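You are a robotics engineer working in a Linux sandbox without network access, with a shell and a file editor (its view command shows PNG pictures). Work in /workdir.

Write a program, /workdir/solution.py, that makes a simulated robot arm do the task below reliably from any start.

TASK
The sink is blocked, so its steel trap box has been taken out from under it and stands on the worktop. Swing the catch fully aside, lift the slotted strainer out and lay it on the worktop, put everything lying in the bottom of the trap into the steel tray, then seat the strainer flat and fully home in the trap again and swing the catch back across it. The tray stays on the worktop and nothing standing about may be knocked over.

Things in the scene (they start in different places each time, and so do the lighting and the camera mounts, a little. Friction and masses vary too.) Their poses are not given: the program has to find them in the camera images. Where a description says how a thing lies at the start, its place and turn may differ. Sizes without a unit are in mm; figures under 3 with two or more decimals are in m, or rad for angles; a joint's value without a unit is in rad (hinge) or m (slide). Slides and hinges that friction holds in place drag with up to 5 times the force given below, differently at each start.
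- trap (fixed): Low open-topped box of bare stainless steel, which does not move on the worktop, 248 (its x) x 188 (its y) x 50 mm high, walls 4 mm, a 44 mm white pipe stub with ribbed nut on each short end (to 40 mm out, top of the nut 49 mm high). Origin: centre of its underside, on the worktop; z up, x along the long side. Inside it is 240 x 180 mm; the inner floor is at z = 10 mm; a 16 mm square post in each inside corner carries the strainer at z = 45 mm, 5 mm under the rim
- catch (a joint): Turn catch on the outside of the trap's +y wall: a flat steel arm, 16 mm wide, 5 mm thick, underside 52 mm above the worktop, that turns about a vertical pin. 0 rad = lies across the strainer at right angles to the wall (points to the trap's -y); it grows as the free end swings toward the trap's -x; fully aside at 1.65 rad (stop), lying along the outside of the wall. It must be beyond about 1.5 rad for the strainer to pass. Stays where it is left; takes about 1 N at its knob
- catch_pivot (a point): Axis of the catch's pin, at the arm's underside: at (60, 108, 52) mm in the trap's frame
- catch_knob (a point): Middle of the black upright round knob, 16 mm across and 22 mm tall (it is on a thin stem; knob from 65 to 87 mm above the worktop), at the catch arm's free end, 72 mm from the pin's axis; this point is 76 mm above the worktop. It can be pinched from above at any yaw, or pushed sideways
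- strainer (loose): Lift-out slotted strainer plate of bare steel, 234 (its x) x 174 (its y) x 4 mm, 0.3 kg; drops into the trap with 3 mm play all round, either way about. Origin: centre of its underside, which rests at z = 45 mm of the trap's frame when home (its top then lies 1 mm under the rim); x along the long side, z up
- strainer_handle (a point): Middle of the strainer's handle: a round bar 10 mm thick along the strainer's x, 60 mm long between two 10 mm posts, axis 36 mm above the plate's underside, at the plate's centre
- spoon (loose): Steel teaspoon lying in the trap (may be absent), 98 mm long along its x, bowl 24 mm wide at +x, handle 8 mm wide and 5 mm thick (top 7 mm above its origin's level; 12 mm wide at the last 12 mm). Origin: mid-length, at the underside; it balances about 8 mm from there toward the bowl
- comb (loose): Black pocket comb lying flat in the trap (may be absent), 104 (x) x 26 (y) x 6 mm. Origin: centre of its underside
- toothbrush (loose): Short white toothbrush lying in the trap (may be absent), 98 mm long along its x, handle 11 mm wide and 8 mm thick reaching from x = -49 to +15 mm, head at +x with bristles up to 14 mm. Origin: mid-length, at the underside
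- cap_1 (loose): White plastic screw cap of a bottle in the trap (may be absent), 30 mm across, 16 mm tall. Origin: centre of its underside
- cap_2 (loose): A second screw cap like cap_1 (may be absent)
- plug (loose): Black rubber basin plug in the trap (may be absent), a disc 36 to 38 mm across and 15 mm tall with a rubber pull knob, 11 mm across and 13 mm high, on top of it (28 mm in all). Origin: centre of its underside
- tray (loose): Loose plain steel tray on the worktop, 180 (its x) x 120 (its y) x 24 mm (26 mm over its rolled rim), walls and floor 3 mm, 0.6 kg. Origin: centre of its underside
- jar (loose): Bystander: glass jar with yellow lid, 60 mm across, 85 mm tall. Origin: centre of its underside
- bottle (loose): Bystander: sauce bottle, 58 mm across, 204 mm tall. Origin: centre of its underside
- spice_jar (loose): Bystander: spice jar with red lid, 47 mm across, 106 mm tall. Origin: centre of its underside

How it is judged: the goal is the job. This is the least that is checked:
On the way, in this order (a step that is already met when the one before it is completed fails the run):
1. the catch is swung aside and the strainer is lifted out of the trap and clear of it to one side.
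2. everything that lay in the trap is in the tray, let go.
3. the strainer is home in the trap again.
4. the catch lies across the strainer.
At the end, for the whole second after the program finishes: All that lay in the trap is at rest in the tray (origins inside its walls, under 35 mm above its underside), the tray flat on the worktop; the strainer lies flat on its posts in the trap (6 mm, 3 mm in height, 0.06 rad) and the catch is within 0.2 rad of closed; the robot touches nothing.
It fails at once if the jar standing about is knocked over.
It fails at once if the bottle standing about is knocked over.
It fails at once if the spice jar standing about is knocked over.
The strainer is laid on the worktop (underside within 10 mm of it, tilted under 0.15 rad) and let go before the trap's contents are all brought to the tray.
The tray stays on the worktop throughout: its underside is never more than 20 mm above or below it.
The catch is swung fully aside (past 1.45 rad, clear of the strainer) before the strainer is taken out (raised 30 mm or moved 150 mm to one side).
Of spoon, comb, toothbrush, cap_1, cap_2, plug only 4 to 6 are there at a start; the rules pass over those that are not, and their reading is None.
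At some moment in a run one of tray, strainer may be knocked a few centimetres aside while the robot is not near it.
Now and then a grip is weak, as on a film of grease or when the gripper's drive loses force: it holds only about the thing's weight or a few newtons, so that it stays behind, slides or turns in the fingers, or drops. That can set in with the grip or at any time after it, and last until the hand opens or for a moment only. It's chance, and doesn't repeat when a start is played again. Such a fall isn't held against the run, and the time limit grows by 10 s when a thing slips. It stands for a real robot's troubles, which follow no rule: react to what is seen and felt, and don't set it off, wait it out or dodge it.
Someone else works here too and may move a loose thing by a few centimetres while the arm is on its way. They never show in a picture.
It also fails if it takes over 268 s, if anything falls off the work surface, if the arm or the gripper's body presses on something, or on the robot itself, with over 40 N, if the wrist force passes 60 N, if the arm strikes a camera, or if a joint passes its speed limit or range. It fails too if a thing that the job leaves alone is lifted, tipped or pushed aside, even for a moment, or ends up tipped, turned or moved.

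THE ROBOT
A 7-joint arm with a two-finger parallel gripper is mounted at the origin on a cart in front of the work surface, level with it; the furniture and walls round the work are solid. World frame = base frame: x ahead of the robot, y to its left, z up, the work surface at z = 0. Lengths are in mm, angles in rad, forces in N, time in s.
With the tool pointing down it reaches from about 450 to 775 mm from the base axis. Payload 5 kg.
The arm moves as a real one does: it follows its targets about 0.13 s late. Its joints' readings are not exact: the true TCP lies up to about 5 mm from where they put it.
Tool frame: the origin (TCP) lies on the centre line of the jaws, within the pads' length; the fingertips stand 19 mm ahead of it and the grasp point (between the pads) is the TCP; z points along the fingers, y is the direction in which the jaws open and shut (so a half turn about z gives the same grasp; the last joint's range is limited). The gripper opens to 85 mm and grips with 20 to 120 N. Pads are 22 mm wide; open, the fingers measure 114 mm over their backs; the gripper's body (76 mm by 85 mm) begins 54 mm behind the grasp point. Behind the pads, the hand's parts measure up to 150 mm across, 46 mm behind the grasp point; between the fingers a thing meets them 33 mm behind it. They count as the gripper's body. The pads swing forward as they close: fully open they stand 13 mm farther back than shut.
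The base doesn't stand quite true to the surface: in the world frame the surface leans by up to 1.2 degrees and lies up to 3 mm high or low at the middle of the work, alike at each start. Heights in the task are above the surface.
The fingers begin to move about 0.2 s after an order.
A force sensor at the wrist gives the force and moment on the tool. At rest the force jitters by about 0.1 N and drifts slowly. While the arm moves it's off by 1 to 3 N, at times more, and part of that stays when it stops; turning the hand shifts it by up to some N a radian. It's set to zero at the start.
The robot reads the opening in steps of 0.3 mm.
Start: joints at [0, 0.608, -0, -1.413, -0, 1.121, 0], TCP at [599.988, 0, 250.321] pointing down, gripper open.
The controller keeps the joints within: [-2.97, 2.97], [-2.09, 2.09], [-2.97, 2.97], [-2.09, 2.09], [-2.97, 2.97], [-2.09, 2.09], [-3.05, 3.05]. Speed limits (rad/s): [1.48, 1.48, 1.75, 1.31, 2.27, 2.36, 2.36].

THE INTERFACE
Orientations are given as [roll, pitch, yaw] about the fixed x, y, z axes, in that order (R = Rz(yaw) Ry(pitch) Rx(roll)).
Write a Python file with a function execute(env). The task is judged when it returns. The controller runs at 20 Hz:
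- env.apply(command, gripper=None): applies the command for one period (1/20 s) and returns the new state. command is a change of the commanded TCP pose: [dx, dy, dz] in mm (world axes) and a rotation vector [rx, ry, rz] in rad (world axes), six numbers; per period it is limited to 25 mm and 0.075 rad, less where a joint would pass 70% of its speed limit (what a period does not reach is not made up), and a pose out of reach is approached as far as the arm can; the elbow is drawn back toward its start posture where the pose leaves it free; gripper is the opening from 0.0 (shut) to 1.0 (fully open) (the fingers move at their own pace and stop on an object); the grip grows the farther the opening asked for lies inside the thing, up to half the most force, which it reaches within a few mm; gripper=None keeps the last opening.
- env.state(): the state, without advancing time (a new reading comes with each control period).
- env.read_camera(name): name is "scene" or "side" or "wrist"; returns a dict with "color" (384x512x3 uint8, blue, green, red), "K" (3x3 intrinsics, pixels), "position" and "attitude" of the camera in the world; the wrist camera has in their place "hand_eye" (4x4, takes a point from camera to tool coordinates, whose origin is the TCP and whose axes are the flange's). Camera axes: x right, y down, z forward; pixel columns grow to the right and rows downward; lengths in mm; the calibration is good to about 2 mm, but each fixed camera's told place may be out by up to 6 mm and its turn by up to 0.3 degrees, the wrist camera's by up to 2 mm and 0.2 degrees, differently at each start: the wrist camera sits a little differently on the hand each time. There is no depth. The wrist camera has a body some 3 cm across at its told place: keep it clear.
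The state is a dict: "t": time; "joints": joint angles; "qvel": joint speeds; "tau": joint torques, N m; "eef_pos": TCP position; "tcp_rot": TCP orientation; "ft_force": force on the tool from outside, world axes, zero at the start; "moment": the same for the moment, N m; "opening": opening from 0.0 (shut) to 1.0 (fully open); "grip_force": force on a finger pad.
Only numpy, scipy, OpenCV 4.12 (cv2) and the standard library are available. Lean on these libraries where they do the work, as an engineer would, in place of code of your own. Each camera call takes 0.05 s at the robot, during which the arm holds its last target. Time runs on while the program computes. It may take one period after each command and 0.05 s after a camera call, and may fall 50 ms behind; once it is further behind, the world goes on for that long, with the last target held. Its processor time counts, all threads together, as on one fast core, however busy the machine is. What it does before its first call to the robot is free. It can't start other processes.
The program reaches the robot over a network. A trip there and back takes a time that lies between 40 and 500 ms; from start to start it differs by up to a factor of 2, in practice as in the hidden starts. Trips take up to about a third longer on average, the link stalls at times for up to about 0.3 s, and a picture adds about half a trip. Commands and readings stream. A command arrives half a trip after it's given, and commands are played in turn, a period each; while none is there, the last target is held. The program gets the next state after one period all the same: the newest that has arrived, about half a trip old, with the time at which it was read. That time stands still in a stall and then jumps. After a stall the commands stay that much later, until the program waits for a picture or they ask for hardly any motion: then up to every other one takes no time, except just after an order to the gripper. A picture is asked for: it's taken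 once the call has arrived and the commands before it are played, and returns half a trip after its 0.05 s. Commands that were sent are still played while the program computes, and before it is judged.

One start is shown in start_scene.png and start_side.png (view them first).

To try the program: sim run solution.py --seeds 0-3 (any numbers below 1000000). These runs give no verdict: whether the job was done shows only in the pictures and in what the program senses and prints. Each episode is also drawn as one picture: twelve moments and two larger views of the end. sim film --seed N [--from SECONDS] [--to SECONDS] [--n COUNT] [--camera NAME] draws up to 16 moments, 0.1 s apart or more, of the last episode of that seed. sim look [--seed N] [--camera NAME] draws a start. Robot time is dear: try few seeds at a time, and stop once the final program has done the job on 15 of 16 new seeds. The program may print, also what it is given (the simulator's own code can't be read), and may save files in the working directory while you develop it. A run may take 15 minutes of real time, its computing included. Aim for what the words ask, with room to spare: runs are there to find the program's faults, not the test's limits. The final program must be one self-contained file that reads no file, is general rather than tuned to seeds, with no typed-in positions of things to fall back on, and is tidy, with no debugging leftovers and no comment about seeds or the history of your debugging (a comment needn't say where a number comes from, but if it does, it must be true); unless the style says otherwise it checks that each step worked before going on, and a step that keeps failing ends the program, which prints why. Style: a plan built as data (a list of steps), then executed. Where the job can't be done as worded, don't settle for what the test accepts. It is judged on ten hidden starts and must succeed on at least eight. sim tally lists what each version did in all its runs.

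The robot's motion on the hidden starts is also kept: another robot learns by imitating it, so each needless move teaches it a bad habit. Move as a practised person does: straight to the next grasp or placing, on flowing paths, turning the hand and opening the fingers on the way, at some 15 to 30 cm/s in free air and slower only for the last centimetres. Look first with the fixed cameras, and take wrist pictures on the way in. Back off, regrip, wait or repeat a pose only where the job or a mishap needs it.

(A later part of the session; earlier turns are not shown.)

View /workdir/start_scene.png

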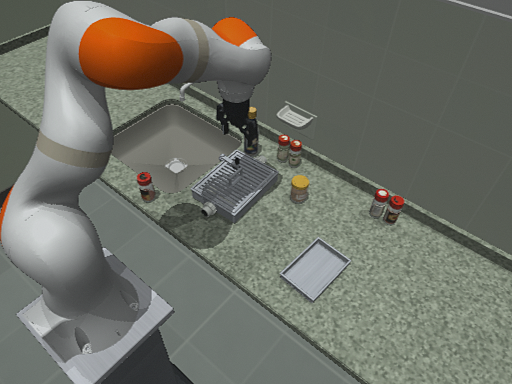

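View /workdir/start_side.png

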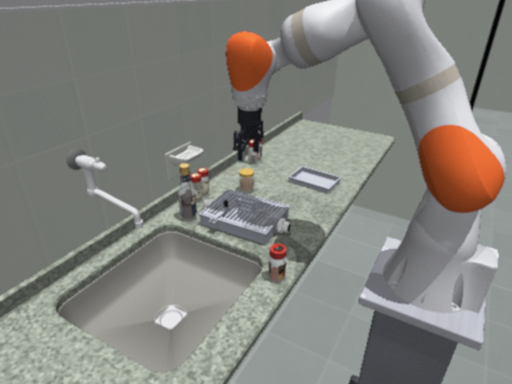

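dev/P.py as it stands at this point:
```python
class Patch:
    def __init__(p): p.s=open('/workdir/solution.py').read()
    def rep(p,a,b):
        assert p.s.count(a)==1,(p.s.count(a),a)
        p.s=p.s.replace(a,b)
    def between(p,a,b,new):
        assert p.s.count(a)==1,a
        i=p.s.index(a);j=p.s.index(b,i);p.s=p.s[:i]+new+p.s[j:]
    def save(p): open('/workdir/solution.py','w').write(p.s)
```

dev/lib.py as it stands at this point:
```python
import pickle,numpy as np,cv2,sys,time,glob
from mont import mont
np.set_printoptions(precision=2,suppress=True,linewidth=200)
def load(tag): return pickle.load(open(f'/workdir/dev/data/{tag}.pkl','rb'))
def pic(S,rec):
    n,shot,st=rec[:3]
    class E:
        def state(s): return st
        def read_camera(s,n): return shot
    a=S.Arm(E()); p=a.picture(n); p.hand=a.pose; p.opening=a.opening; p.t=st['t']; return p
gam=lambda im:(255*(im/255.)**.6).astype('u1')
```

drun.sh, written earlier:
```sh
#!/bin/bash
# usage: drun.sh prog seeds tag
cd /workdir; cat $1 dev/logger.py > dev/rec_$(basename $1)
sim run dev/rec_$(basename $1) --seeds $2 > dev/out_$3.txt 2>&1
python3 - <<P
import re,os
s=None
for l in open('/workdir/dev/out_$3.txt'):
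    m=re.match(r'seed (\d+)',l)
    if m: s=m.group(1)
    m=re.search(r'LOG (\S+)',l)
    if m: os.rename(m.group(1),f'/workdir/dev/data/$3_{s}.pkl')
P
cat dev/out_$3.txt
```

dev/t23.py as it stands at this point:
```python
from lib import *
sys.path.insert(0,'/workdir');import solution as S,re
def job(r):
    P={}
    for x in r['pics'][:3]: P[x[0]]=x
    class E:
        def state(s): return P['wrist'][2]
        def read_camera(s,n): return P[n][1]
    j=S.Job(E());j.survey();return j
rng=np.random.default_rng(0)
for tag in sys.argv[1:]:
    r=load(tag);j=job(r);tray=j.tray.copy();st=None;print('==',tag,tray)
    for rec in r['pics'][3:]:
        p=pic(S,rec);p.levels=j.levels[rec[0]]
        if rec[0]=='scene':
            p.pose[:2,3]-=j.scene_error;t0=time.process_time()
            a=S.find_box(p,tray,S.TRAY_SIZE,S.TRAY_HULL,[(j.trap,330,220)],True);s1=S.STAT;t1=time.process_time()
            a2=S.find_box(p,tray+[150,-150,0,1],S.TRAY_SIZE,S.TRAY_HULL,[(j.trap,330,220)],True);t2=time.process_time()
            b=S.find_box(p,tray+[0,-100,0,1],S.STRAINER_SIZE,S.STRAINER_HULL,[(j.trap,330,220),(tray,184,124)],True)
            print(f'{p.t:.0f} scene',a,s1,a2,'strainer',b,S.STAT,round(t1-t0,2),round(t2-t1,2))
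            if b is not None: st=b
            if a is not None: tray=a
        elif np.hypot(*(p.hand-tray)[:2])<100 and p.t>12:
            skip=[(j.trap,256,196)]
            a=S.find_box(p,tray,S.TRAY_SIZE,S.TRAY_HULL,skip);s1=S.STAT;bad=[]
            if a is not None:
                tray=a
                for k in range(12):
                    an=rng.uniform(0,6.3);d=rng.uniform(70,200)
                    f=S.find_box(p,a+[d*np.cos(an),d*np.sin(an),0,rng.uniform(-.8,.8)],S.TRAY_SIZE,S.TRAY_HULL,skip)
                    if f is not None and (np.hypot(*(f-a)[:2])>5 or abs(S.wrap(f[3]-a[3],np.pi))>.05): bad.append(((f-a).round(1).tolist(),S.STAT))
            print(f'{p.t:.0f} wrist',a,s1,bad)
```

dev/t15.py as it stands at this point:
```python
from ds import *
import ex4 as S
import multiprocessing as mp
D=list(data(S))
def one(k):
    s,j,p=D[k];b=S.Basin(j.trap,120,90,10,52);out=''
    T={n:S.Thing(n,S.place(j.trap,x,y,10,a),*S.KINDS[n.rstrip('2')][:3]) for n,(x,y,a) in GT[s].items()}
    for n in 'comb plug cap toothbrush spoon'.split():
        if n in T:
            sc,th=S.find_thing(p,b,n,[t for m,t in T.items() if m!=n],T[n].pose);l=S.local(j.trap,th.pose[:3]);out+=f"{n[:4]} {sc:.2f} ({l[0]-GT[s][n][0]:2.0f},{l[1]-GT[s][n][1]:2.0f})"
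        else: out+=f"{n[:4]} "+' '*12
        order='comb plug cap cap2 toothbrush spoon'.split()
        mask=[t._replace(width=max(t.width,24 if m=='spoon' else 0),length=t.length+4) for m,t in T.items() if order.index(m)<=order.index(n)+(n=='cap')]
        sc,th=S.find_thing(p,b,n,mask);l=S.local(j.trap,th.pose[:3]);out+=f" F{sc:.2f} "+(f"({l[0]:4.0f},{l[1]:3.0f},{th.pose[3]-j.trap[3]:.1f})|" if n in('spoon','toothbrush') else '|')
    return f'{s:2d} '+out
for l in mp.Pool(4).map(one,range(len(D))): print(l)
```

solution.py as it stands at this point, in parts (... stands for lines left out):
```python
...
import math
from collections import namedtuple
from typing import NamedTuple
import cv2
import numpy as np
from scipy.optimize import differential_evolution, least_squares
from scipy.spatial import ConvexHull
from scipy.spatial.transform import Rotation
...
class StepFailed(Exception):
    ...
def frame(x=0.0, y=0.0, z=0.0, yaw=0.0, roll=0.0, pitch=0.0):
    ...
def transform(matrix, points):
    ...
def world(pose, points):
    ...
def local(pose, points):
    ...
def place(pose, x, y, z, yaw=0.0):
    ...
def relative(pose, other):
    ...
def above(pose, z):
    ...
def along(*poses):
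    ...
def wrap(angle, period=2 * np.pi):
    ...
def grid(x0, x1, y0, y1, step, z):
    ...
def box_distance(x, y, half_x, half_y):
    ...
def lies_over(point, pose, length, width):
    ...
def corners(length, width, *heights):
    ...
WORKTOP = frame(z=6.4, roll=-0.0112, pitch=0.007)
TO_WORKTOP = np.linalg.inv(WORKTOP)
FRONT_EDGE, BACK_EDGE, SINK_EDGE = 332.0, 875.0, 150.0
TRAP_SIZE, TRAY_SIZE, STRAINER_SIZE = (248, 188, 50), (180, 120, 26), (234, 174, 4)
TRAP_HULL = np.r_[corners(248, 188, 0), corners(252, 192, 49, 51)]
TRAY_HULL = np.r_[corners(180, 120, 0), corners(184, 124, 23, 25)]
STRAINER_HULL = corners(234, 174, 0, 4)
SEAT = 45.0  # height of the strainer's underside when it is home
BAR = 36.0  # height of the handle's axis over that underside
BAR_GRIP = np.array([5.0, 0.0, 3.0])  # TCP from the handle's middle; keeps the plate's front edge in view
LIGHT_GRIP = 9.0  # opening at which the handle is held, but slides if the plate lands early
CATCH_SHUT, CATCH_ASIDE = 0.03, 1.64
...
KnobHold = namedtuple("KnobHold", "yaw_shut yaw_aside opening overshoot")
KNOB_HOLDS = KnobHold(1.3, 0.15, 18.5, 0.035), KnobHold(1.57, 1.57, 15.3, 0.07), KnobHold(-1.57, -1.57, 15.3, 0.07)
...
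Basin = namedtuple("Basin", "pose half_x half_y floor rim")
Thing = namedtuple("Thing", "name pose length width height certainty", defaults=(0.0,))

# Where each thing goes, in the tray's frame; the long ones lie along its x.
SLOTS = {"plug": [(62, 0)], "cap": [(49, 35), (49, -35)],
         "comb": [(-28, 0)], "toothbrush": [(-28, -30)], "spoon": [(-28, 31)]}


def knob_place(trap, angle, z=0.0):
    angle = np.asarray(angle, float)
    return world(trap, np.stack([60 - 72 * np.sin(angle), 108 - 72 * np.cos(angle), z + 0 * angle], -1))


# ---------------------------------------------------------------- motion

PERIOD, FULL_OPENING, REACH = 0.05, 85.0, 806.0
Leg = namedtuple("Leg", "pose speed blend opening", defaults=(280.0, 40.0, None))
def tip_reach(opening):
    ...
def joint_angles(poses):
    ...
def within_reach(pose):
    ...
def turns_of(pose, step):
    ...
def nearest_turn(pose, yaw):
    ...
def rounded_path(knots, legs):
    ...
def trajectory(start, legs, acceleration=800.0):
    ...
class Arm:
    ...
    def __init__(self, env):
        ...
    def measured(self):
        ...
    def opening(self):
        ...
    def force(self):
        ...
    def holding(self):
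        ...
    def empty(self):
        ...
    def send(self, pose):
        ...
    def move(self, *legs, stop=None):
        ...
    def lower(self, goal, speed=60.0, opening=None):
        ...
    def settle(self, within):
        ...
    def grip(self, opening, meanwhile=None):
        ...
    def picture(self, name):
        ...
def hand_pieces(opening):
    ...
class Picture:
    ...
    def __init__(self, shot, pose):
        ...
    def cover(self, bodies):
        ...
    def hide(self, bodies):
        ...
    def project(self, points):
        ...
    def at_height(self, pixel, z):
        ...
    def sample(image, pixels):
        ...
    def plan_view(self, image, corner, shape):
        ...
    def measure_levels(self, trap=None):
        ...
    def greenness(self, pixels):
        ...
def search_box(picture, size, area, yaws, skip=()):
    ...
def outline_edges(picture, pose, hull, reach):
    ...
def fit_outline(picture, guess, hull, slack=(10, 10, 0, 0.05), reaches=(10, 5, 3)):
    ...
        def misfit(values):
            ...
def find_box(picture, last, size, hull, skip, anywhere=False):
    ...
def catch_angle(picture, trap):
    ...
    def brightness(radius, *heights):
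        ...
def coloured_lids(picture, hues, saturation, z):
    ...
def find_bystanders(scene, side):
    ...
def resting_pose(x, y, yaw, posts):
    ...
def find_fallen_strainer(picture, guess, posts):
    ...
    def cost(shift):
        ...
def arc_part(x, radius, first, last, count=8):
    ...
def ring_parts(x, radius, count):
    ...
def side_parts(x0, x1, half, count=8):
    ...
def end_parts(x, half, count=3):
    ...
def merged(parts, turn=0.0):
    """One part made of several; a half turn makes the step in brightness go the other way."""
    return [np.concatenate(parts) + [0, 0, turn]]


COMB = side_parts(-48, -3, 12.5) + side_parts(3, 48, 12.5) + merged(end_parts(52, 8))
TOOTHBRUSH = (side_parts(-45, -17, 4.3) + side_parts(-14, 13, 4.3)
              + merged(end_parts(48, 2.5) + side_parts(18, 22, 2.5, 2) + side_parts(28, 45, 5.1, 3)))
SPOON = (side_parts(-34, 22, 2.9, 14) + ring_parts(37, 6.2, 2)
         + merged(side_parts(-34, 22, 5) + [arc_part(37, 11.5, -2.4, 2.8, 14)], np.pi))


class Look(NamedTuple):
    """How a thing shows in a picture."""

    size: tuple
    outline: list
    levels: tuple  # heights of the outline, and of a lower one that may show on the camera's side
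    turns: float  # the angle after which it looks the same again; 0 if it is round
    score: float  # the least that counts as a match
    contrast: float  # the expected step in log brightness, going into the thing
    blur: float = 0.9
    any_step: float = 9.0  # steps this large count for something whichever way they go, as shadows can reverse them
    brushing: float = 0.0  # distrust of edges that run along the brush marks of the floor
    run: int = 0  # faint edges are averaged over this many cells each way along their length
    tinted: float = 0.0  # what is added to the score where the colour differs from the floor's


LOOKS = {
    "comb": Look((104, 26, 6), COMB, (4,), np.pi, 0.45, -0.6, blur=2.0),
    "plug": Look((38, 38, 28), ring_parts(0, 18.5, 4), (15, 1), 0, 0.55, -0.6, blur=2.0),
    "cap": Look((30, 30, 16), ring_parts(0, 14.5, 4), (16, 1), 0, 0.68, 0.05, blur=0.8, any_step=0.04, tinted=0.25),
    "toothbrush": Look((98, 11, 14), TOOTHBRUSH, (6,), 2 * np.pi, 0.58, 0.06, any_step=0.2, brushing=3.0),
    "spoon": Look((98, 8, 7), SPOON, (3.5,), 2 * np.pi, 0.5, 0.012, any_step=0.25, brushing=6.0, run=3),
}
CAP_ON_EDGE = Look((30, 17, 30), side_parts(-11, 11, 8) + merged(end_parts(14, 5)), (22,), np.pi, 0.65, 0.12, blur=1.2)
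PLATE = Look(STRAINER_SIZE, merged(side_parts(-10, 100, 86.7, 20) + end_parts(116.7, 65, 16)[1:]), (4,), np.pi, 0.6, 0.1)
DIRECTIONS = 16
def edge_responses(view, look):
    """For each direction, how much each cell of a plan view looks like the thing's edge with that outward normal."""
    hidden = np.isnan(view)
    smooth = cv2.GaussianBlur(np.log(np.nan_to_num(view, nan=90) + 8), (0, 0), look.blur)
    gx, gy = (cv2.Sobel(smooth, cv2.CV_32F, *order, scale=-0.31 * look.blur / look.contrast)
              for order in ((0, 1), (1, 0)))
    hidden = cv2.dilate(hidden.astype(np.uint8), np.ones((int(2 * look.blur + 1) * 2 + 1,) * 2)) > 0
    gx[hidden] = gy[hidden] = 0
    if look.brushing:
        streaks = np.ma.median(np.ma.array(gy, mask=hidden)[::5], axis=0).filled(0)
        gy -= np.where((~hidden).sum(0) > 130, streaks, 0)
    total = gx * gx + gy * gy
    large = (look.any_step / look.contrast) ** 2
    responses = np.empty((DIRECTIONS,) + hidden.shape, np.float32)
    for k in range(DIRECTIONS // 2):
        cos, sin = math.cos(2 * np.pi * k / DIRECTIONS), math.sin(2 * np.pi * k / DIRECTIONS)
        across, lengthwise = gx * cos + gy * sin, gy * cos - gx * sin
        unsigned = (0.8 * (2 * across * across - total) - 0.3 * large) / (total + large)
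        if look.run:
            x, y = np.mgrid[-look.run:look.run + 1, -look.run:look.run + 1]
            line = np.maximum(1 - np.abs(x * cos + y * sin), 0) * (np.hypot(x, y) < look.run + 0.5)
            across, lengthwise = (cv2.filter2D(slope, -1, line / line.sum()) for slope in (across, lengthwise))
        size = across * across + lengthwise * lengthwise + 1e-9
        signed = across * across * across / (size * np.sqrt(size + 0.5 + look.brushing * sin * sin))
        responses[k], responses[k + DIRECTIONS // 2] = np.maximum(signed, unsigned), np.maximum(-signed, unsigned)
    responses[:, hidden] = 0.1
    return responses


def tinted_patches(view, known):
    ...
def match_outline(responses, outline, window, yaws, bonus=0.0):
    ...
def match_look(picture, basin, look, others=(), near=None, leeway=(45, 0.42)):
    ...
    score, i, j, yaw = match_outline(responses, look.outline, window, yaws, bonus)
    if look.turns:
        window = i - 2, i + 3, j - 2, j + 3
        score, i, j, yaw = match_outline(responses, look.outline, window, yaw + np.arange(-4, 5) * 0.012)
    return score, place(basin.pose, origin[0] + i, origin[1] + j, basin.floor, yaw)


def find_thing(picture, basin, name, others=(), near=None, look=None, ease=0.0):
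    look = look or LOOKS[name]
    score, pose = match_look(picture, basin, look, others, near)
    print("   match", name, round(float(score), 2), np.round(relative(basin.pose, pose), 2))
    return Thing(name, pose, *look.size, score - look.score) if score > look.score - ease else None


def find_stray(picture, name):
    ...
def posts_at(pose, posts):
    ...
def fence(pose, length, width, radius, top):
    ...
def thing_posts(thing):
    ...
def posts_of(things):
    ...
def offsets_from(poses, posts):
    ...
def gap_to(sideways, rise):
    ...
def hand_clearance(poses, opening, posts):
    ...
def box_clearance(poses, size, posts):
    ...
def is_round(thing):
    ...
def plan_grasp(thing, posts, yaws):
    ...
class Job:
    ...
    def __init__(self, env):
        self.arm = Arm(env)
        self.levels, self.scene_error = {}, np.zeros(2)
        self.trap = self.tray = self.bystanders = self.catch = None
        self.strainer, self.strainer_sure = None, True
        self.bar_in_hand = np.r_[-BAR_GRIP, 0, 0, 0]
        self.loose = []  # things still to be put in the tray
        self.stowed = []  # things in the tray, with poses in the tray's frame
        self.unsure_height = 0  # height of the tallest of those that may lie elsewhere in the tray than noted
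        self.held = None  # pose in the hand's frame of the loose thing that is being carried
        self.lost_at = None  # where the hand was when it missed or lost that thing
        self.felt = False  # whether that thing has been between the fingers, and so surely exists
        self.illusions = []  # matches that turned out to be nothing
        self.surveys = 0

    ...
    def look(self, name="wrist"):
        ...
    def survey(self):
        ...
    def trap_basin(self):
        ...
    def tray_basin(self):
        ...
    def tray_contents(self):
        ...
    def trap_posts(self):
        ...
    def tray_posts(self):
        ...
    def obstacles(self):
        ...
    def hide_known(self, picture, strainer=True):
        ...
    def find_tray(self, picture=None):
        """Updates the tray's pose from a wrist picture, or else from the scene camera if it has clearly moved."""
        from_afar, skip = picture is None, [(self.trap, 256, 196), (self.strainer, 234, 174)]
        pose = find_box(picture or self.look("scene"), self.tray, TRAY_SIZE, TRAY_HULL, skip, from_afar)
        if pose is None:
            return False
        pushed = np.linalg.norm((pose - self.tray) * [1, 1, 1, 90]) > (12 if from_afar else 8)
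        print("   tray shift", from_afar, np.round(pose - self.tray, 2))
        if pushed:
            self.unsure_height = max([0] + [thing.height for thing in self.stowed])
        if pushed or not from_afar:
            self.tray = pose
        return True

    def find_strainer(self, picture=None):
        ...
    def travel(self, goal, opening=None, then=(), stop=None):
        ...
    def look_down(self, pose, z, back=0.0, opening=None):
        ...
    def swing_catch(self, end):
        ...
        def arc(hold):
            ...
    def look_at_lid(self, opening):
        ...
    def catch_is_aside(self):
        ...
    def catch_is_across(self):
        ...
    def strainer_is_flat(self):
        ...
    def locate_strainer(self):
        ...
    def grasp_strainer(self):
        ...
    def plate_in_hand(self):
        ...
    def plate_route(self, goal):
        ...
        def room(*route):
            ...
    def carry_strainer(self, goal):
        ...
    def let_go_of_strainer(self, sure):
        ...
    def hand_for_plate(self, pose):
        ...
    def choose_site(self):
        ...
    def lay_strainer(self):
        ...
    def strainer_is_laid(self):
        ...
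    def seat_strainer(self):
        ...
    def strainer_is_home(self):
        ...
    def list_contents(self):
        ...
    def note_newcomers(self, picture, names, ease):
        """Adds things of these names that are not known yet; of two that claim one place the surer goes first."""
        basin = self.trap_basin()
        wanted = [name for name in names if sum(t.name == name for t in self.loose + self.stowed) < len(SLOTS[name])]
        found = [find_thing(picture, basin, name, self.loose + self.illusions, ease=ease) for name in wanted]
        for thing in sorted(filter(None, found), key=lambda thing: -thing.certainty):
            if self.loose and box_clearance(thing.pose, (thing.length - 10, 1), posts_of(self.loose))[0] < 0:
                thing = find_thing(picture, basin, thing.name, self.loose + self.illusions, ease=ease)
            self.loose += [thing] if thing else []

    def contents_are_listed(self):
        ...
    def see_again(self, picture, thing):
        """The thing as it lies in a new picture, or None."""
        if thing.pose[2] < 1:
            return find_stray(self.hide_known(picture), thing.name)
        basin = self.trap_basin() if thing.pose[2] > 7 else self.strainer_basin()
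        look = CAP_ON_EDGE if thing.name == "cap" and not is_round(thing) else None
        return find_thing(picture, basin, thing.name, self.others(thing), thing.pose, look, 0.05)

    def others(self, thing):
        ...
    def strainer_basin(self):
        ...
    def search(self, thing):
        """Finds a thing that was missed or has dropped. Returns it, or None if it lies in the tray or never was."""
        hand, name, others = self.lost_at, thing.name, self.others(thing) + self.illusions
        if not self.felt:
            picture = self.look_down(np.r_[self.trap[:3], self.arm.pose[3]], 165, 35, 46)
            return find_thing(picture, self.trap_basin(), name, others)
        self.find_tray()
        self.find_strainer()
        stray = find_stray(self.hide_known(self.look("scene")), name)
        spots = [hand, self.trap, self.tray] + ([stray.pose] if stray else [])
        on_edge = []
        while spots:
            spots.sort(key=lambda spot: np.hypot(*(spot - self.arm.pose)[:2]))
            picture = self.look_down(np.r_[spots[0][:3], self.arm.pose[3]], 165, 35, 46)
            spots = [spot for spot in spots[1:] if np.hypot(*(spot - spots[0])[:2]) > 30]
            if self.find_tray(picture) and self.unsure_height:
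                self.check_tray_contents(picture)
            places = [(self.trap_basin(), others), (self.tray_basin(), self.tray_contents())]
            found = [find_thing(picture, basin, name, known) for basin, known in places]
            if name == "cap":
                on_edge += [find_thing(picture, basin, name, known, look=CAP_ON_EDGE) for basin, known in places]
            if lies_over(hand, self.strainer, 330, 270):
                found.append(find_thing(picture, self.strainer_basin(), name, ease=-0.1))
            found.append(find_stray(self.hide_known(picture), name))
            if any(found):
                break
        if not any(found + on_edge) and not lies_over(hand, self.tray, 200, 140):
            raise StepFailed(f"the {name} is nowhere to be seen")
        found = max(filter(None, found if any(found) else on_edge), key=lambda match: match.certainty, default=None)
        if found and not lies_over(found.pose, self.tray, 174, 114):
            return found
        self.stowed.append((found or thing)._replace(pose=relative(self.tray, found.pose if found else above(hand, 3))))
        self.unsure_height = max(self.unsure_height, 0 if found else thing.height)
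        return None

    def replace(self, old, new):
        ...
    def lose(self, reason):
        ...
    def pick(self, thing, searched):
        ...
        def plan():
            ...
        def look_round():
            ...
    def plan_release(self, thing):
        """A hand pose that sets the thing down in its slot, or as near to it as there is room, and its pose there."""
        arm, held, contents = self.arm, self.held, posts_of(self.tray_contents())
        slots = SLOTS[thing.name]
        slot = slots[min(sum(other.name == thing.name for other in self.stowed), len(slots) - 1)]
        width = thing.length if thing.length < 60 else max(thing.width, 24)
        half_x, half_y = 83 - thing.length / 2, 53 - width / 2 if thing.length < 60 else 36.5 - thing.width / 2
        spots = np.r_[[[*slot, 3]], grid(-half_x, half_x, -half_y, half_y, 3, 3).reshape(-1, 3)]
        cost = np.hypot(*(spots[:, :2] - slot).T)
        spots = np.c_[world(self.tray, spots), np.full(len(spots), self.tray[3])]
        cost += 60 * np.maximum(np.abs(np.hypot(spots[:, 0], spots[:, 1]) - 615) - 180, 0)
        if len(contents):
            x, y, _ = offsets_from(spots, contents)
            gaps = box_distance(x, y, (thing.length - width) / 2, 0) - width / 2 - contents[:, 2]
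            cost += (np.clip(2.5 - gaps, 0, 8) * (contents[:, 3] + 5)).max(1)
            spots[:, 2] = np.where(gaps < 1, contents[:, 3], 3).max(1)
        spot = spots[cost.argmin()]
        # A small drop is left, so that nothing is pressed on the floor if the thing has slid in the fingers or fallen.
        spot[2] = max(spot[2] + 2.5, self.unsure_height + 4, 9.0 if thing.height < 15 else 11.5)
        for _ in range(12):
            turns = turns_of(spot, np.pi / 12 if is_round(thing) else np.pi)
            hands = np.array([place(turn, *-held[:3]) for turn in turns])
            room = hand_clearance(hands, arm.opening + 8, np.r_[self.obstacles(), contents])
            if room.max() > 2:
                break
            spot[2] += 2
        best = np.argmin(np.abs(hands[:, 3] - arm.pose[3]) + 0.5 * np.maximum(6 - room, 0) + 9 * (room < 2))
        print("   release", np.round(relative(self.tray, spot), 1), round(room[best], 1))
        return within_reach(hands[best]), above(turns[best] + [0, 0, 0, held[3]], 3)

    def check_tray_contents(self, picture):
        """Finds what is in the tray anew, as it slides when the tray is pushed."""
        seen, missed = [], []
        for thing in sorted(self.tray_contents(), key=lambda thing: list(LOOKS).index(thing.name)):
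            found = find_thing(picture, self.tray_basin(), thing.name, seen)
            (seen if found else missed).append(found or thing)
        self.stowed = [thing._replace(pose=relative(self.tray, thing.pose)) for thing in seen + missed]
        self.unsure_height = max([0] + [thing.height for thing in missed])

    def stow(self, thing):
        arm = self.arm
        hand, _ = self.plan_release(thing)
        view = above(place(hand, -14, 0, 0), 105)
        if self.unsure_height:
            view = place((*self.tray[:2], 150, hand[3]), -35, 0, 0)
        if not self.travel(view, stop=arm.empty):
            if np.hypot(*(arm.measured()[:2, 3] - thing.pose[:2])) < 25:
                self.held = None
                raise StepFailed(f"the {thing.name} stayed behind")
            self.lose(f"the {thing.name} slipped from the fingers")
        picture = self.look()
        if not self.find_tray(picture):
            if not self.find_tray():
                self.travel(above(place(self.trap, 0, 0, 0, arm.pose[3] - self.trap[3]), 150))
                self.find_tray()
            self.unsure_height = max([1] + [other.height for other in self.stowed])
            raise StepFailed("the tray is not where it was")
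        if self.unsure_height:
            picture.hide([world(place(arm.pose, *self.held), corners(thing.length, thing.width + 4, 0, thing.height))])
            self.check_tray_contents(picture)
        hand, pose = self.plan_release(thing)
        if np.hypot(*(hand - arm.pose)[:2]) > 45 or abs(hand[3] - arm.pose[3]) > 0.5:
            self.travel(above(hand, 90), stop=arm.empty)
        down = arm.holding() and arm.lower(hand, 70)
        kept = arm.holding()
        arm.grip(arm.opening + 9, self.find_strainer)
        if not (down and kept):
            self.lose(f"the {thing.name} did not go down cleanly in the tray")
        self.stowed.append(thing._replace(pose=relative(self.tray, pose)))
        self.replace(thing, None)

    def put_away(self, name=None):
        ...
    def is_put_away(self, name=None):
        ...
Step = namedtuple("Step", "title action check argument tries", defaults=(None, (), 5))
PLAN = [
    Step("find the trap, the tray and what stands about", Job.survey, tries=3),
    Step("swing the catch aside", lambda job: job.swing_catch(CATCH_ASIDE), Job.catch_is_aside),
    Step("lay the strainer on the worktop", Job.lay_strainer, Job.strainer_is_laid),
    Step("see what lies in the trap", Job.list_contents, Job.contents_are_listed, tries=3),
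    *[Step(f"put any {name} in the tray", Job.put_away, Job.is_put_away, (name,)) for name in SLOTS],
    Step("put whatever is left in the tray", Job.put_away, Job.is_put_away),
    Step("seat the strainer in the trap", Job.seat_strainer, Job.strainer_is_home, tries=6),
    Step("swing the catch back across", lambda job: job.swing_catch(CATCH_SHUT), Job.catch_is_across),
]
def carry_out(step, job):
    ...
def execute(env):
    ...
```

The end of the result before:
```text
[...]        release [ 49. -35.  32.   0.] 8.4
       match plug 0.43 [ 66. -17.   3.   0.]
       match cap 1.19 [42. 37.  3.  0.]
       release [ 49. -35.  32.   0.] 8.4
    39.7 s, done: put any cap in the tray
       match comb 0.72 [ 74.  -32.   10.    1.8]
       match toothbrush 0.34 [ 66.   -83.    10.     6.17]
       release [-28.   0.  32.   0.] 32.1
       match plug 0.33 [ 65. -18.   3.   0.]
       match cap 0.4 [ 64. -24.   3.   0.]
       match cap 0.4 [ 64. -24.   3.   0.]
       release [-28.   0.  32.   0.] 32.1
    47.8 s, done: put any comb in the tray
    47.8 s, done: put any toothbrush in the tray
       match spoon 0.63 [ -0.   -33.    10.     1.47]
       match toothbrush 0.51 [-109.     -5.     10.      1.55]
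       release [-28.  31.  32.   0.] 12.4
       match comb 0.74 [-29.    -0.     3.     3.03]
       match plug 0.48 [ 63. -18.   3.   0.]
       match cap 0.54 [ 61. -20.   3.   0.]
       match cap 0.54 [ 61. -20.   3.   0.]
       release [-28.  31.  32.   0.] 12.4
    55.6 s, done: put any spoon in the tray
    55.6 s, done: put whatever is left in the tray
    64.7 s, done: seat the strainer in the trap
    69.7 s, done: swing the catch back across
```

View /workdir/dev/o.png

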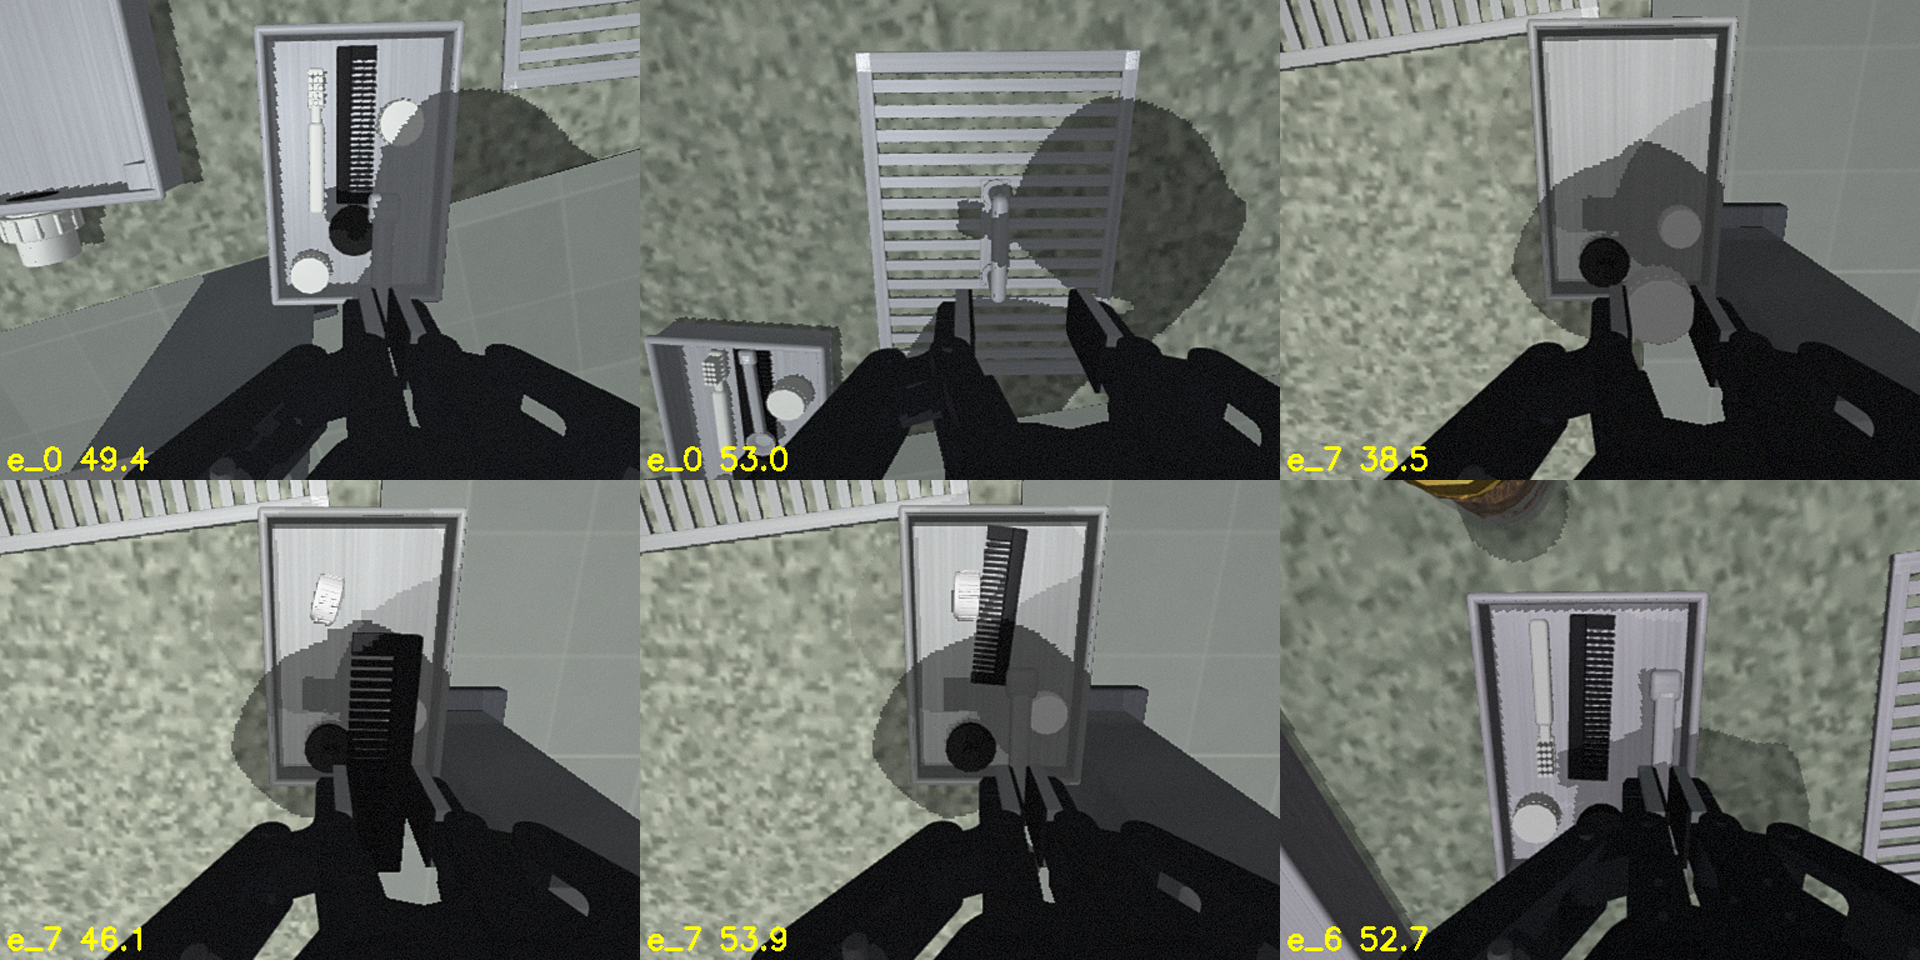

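```bash
cd /workdir/dev && python3 - <<'E'
from P import *
p=Patch();rep=p.rep;between=p.between
between('SLOTS = {','\n\ndef knob_place','''SLOTS = {"plug": [(62, 0)], "cap": [(40, 35), (40, -35)],
         "comb": [(-27, 0)], "toothbrush": [(-30, -30)], "spoon": [(-30, 31)]}
''')
rep('''    tinted: float = 0.0  # what is added to the score where the colour differs from the floor's
''','''    tinted: float = 0.0  # what is added to the score where the colour differs from the floor's
    unseen: float = 0.1  # what a hidden piece of the outline counts for
''')
rep("responses[:, hidden] = 0.1","responses[:, hidden] = look.unseen")
rep("        self.unsure_height = 0  # height of the tallest of those that may lie elsewhere in the tray than noted\n",
    "        self.jumbled = []  # things in the tray that may lie anywhere in it\n")
rep('''            self.unsure_height = max([0] + [thing.height for thing in self.stowed])
''','''            self.stowed, self.jumbled = [], self.jumbled + self.stowed
''')
rep("self.loose + self.stowed) < len(SLOTS[name])]","known) < len(SLOTS[name])]")
rep("        basin = self.trap_basin()\n        wanted","        basin, known = self.trap_basin(), self.loose + self.stowed + self.jumbled\n        wanted")
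rep('''            if self.find_tray(picture) and self.unsure_height:
''','''            if self.find_tray(picture):
''')
rep('''        self.stowed.append((found or thing)._replace(pose=relative(self.tray, found.pose if found else above(hand, 3))))
        self.unsure_height = max(self.unsure_height, 0 if found else thing.height)
''','''        if found:
            self.stowed.append(found._replace(pose=relative(self.tray, found.pose)))
        else:
            self.jumbled.append(thing)
''')
rep("max(spot[2] + 2.5, self.unsure_height + 4, 9.0 if thing.height < 15 else 11.5)","max(spot[2] + 2.5, 9.0 if thing.height < 15 else 11.5, *[other.height + 4 for other in self.jumbled])")
rep("for other in self.stowed), len(slots)","for other in self.stowed + self.jumbled), len(slots)")
rep('''        cost += 60 * np.maximum(np.abs(np.hypot(spots[:, 0], spots[:, 1]) - 615) - 180, 0)
''','''        out_of_reach = np.maximum(np.abs(np.hypot(spots[:, 0], spots[:, 1]) - 615) - 180, 0)
        cost += 60 * out_of_reach + 1.5 * np.maximum(FRONT_EDGE - spots[:, 0], 0)
''')
rep("np.clip(2.5 - gaps, 0, 8) * (contents[:, 3] + 5)).max(1)","np.clip(5 - gaps, 0, 10) * (contents[:, 3] - 3)).max(1)")
rep("np.where(gaps < 1, contents[:, 3], 3)","np.where(gaps < 3.5, contents[:, 3], 3)")
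between("    def check_tray_contents","    def stow(",'''    def check_tray_contents(self, picture):
        """Notes where the things in the tray have come to lie, as far as the picture shows them."""
        basin, contents, jumbled = self.tray_basin(), self.tray_contents(), []
        for index, thing in enumerate(contents):
            others = contents[:index] + contents[index + 1:]
            contents[index] = find_thing(picture, basin, thing.name, others, thing.pose, leeway=20) or thing
        for thing in sorted(self.jumbled, key=lambda thing: list(LOOKS).index(thing.name)):
            look = LOOKS[thing.name]
            found = find_thing(picture, basin, thing.name, contents, look=look._replace(unseen=look.score - 0.2), ease=0.05)
            (contents if found else jumbled).append(found or thing)
        self.stowed = [thing._replace(pose=relative(self.tray, thing.pose)) for thing in contents]
        self.jumbled = jumbled

''')
rep('''        if self.unsure_height:
            view = place((*self.tray[:2], 150, hand[3]), -35, 0, 0)
''','''        if self.jumbled or self.tray_missed:
            view = place((*self.tray[:2], 175, hand[3]), -45, 0, 0)
''')
rep('''        if not self.find_tray(picture):
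            if not self.find_tray():''','''        self.tray_missed = not self.find_tray(picture)
        if self.tray_missed:
            if not self.find_tray():''')
rep("            self.unsure_height = max([1] + [other.height for other in self.stowed])\n","")
rep('''        if self.unsure_height:
            picture.hide([world(place(arm.pose, *self.held), corners(thing.length, thing.width + 4, 0, thing.height))])
            self.check_tray_contents(picture)
''','''        picture.hide([world(place(arm.pose, *self.held), corners(thing.length, thing.width, 0, thing.height))])
        self.check_tray_contents(picture)
''')
rep("        self.surveys = 0\n","        self.tray_missed = False  # whether the last close look failed to show the tray\n        self.surveys = 0\n")
rep('''def find_thing(picture, basin, name, others=(), near=None, look=None, ease=0.0):
    look = look or LOOKS[name]
    score, pose = match_look(picture, basin, look, others, near)''','''def find_thing(picture, basin, name, others=(), near=None, look=None, ease=0.0, leeway=45):
    look = look or LOOKS[name]
    score, pose = match_look(picture, basin, look, others, near, (leeway, 0.42))''')
p.save()
E
cat > t24.py <<'E'
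from lib import *
sys.path.insert(0,'/workdir');import solution as S
exec(open('t23.py').read().split('rng=')[0].split('import solution as S,re')[1])
for tag,t,sh,names,held in (('e_0',49.4,(-204,29),'plug cap cap comb toothbrush','spoon'),('e_7',38.5,(-183,-80),'plug cap','cap'),('e_7',46.1,(-183,-80),'plug cap cap','comb'),('e_7',53.9,(-183,-80),'plug cap cap comb','spoon')):
    r=load(tag);j=job(r);rec=min([p for p in r['pics'] if p[0]=='wrist'],key=lambda p:abs(p[2]['t']-t));p=pic(S,rec);p.levels=j.levels['wrist']
    j.tray[:2]+=sh;j.find_tray(p);j.jumbled=[S.Thing(n,None,*S.LOOKS[n].size) for n in names.split()]
    L=S.LOOKS[held].size
    p.hide([S.world(S.place(p.hand,0,0,-20 if L[2]<15 else -25),S.corners(L[0],L[1],0,L[2]))])
    j.check_tray_contents(p);t0=time.process_time();j.check_tray_contents(p);print(tag,t,[x.name for x in j.jumbled],time.process_time()-t0)
E
python3 t24.py
```

```text
   tray shift False [ 3.9   2.46  0.   -0.02]
   match comb 0.79 [-30.     1.     3.     3.12]
   match plug 0.6 [41. -2.  3.  0.]
   match cap 1.1 [-33.  30.   3.   0.]
   match cap 0.96 [ 72. -34.   3.   0.]
   match toothbrush 0.69 [-20.   -27.     3.     3.13]
   match comb 0.75 [-30.     0.     3.     3.12]
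   match plug 0.49 [41. -3.  3.  0.]
   match cap 1.1 [-33.  30.   3.   0.]
   match cap 0.78 [ 72. -34.   3.   0.]
   match toothbrush 0.61 [-20.   -27.     3.     3.13]
e_0 49.4 [] 0.028201739999999864
   tray shift False [ 5.73 -2.06  0.    0.05]
   match plug 0.58 [ 66. -17.   3.   0.]
   match cap 1.19 [42. 37.  3.  0.]
   match plug 0.43 [ 66. -17.   3.   0.]
   match cap 1.19 [42. 37.  3.  0.]
e_7 38.5 [] 0.010962844000000027
   tray shift False [ 5.94 -1.65  0.    0.05]
   match plug 0.52 [ 65. -18.   3.   0.]
   match cap 0.55 [42. 37.  3.  0.]
   match cap 0.55 [42. 37.  3.  0.]
   match plug 0.35 [ 65. -18.   3.   0.]
   match cap 0.55 [42. 37.  3.  0.]
   match cap 0.55 [42. 37.  3.  0.]
e_7 46.1 ['cap', 'cap'] 0.03583423000000008
   tray shift False [ 5.61 -2.24  0.    0.06]
   match comb 0.78 [-30.     0.     3.     3.02]
   match plug 0.61 [ 63. -18.   3.   0.]
   match cap 0.96 [41. 39.  3.  0.]
   match cap 0.51 [77. 16.  3.  0.]
   match comb 0.76 [-30.     0.     3.     3.02]
   match plug 0.48 [ 63. -18.   3.   0.]
   match cap 0.77 [41. 39.  3.  0.]
   match cap 0.51 [77. 16.  3.  0.]
e_7 53.9 ['cap'] 0.02478037700000013
```

```bash
cd /workdir/dev && cat > inject.py <<'E'

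# ---- development fault injection ----
_plain = execute
class _Inj:
    def __init__(s, env): s.env=env; s.st=env.state(); s.n={}; s.cur=None; s.force=0; s.seen=False
    def state(s): return s.env.state()
    def read_camera(s,n): return s.env.read_camera(n)
    def apply(s,c,gripper=None):
        st=s.st;o=st['opening']*85;p=np.array(st['eef_pos'])
        if gripper*85>12: s.cur=None;s.seen=False
        elif gripper==0 and not s.seen and st['grip_force']>50:
            k=min(dict(bar=7.7,cap=26.7,plug=32.6,comb=23.5,tb=8.6,spoon=5.3).items(),key=lambda a:abs(a[1]-o))[0]
            s.n[k]=s.n.get(k,0)+1;s.seen=True;s.cur=FAULTS.get((k,s.n[k]));s.p0=p;s.o=o;s.k=k
        if s.cur:
            how,v=s.cur
            if (how=='up' and p[2]-s.p0[2]>v) or (how=='dist' and np.hypot(*(p-s.p0)[:2])>v) or (how=='ease' and gripper>0):
                s.force=5;s.cur=None;print('  INJECT',s.k,round(st['t'],1),p.round())
        if s.force: s.force-=1;gripper=(s.o+5)/85
        s.st=s.env.apply(c,gripper);return s.st
def execute(env): _plain(_Inj(env))
E
cat > irun.sh <<'E'
#!/bin/bash
# usage: irun.sh seed tag "faults"
cd /workdir; (cat solution.py; echo "FAULTS=$3"; cat dev/inject.py) > dev/inj_$2.py
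dev/drun.sh dev/inj_$2.py $1 $2 > /dev/null
E
chmod +x irun.sh; cd ..
dev/irun.sh 1 f "{('bar',1):('up',6),('plug',1):('dist',90),('cap',1):('dist',170),('bar',3):('dist',80)}" &
dev/irun.sh 2 g "{('bar',1):('dist',25),('cap',1):('dist',40),('spoon',1):('dist',110),('comb',1):('dist',100),('tb',1):('dist',60)}" &
wait; for t in f g; do grep -vE "grasp|LOG|match|release|eased|shift|gripped" dev/out_$t.txt; done
```

```text
seed 1: ran (100.55 s, 2.47 s of it while the program computed)
  peaks (forces smoothed over 0.04 s; joint_speed as a share of its limit): {'wrist_N': 21.21, 'joint_speed': 0.57}; upsets: ['strainer knocked at 35.9 s']
  printed:
    0.4 s, done: find the trap, the tray and what stands about
       catch 1.627
    5.8 s, done: swing the catch aside
       site [ 432.    -660.       0.      -0.217] [ 40.508 267.872 386.76 ]
      INJECT bar 7.3 [557. -60.  96.]
    8.3 s, lay the strainer on the worktop: the strainer did not come along in the fingers
       strainer located [545.94 -83.09  52.     0.17   0.    -0.  ] [545.94 -83.09  52.     0.17   0.    -0.  ] 6.938893903907228e-18
       site [ 432.    -660.       0.      -0.217] [ 40.508 267.872 386.76 ]
       in hand [-5.571  1.578 -5.375  0.    -0.001  0.004] 72
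    17.6 s, done: lay the strainer on the worktop
    20.8 s, done: see what lies in the trap
      INJECT plug 24.3 [ 496. -122.  100.]
    25.1 s, put any plug in the tray: the plug slipped from the fingers
    32.9 s, done: put any plug in the tray
      INJECT cap 37.6 [ 569. -170.  102.]
    38.3 s, put any cap in the tray: the cap slipped from the fingers
    42.8 s, put any cap in the tray: the cap stayed behind
    47.3 s, done: put any cap in the tray
    53.3 s, put any comb in the tray: the tray is not where it was
    55.5 s, done: put any comb in the tray
    62.6 s, done: put any toothbrush in the tray
    69.7 s, done: put any spoon in the tray
    69.7 s, done: put whatever is left in the tray
      INJECT bar 74.4 [ 427. -517.  130.]
    75.7 s, seat the strainer in the trap: the strainer did not come along in the fingers
       strainer located [ 456.26 -391.08   19.51   -0.19    0.03   -0.14] [ 456.26 -391.08   19.51   -0.19    0.03   -0.14] 18.075572271405008
       site [ 432.    -660.       0.      -0.217] [ 36.67  267.872 386.76 ]
       in hand [-7.361  2.025 -5.97  -0.001  0.022 -0.14 ] 27
    84.4 s, seat the strainer in the trap: the strainer sat crooked in the fingers and was laid down for a new grip
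       strainer located [ 430.49 -658.91    0.     -0.21    0.      0.  ] [ 428.64 -660.      0.     -0.21    0.     -0.  ] 55.63359595737434
       in hand [-5.047  1.525 -3.705  0.002 -0.    -0.001] 58
       catch 1.633
       home 0.99 [ 0.  0. 45.  0.] -3.0
    94.1 s, done: seat the strainer in the trap
       catch 0.058
    99.1 s, done: swing the catch back across
seed 1 drawn, picture: /workdir/pics/film_55_1.png
1 run
seed 2: ran (42.63 s, 1.38 s of it while the program computed)
  peaks (forces smoothed over 0.04 s; joint_speed as a share of its limit): {'wrist_N': 40.09, 'joint_speed': 0.56}; upsets: ['tray was moved 19 mm at 7.9 s']
  printed:
    0.3 s, done: find the trap, the tray and what stands about
       catch 1.616
    5.3 s, done: swing the catch aside
       site [ 496.    -540.       0.      -0.162] [ 49.222 172.591 322.095]
      INJECT bar 7.2 [552. -59. 118.]
    8.3 s, lay the strainer on the worktop: the strainer did not come along in the fingers
       strainer located [ 437.35 -179.43   36.41    0.25    0.19   -0.16] [ 437.35 -179.43   36.41    0.25    0.19   -0.16] 22.038403516456494
       site [ 480.    -540.       0.      -0.162] [ 45.172 188.093 324.671]
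       in hand [-4.786  0.071 -7.586 -0.003  0.251 -0.106] 4
       strainer located [ 484.76 -541.39    0.     -0.16    0.      0.  ] [ 483.23 -542.44    0.     -0.17    0.     -0.  ] 100.47976863457784
    18.3 s, done: lay the strainer on the worktop
    21.4 s, done: see what lies in the trap
    26.8 s, done: put any plug in the tray
      INJECT cap 30.9 [628. -58.  97.]
    32.9 s, put any cap in the tray: the cap did not go down cleanly in the tray
    36.0 s, put any cap in the tray: the fingers have no room beside the cap
    37.4 s, put any cap in the tray: the fingers have no room beside the cap
    39.0 s, put any cap in the tray: the fingers have no room beside the cap
    41.3 s, put any cap in the tray: the fingers have no room beside the cap
    Giving up: could not put any cap in the tray: the fingers have no room beside the cap
seed 2 drawn, picture: /workdir/pics/film_54_2.png
1 run
```

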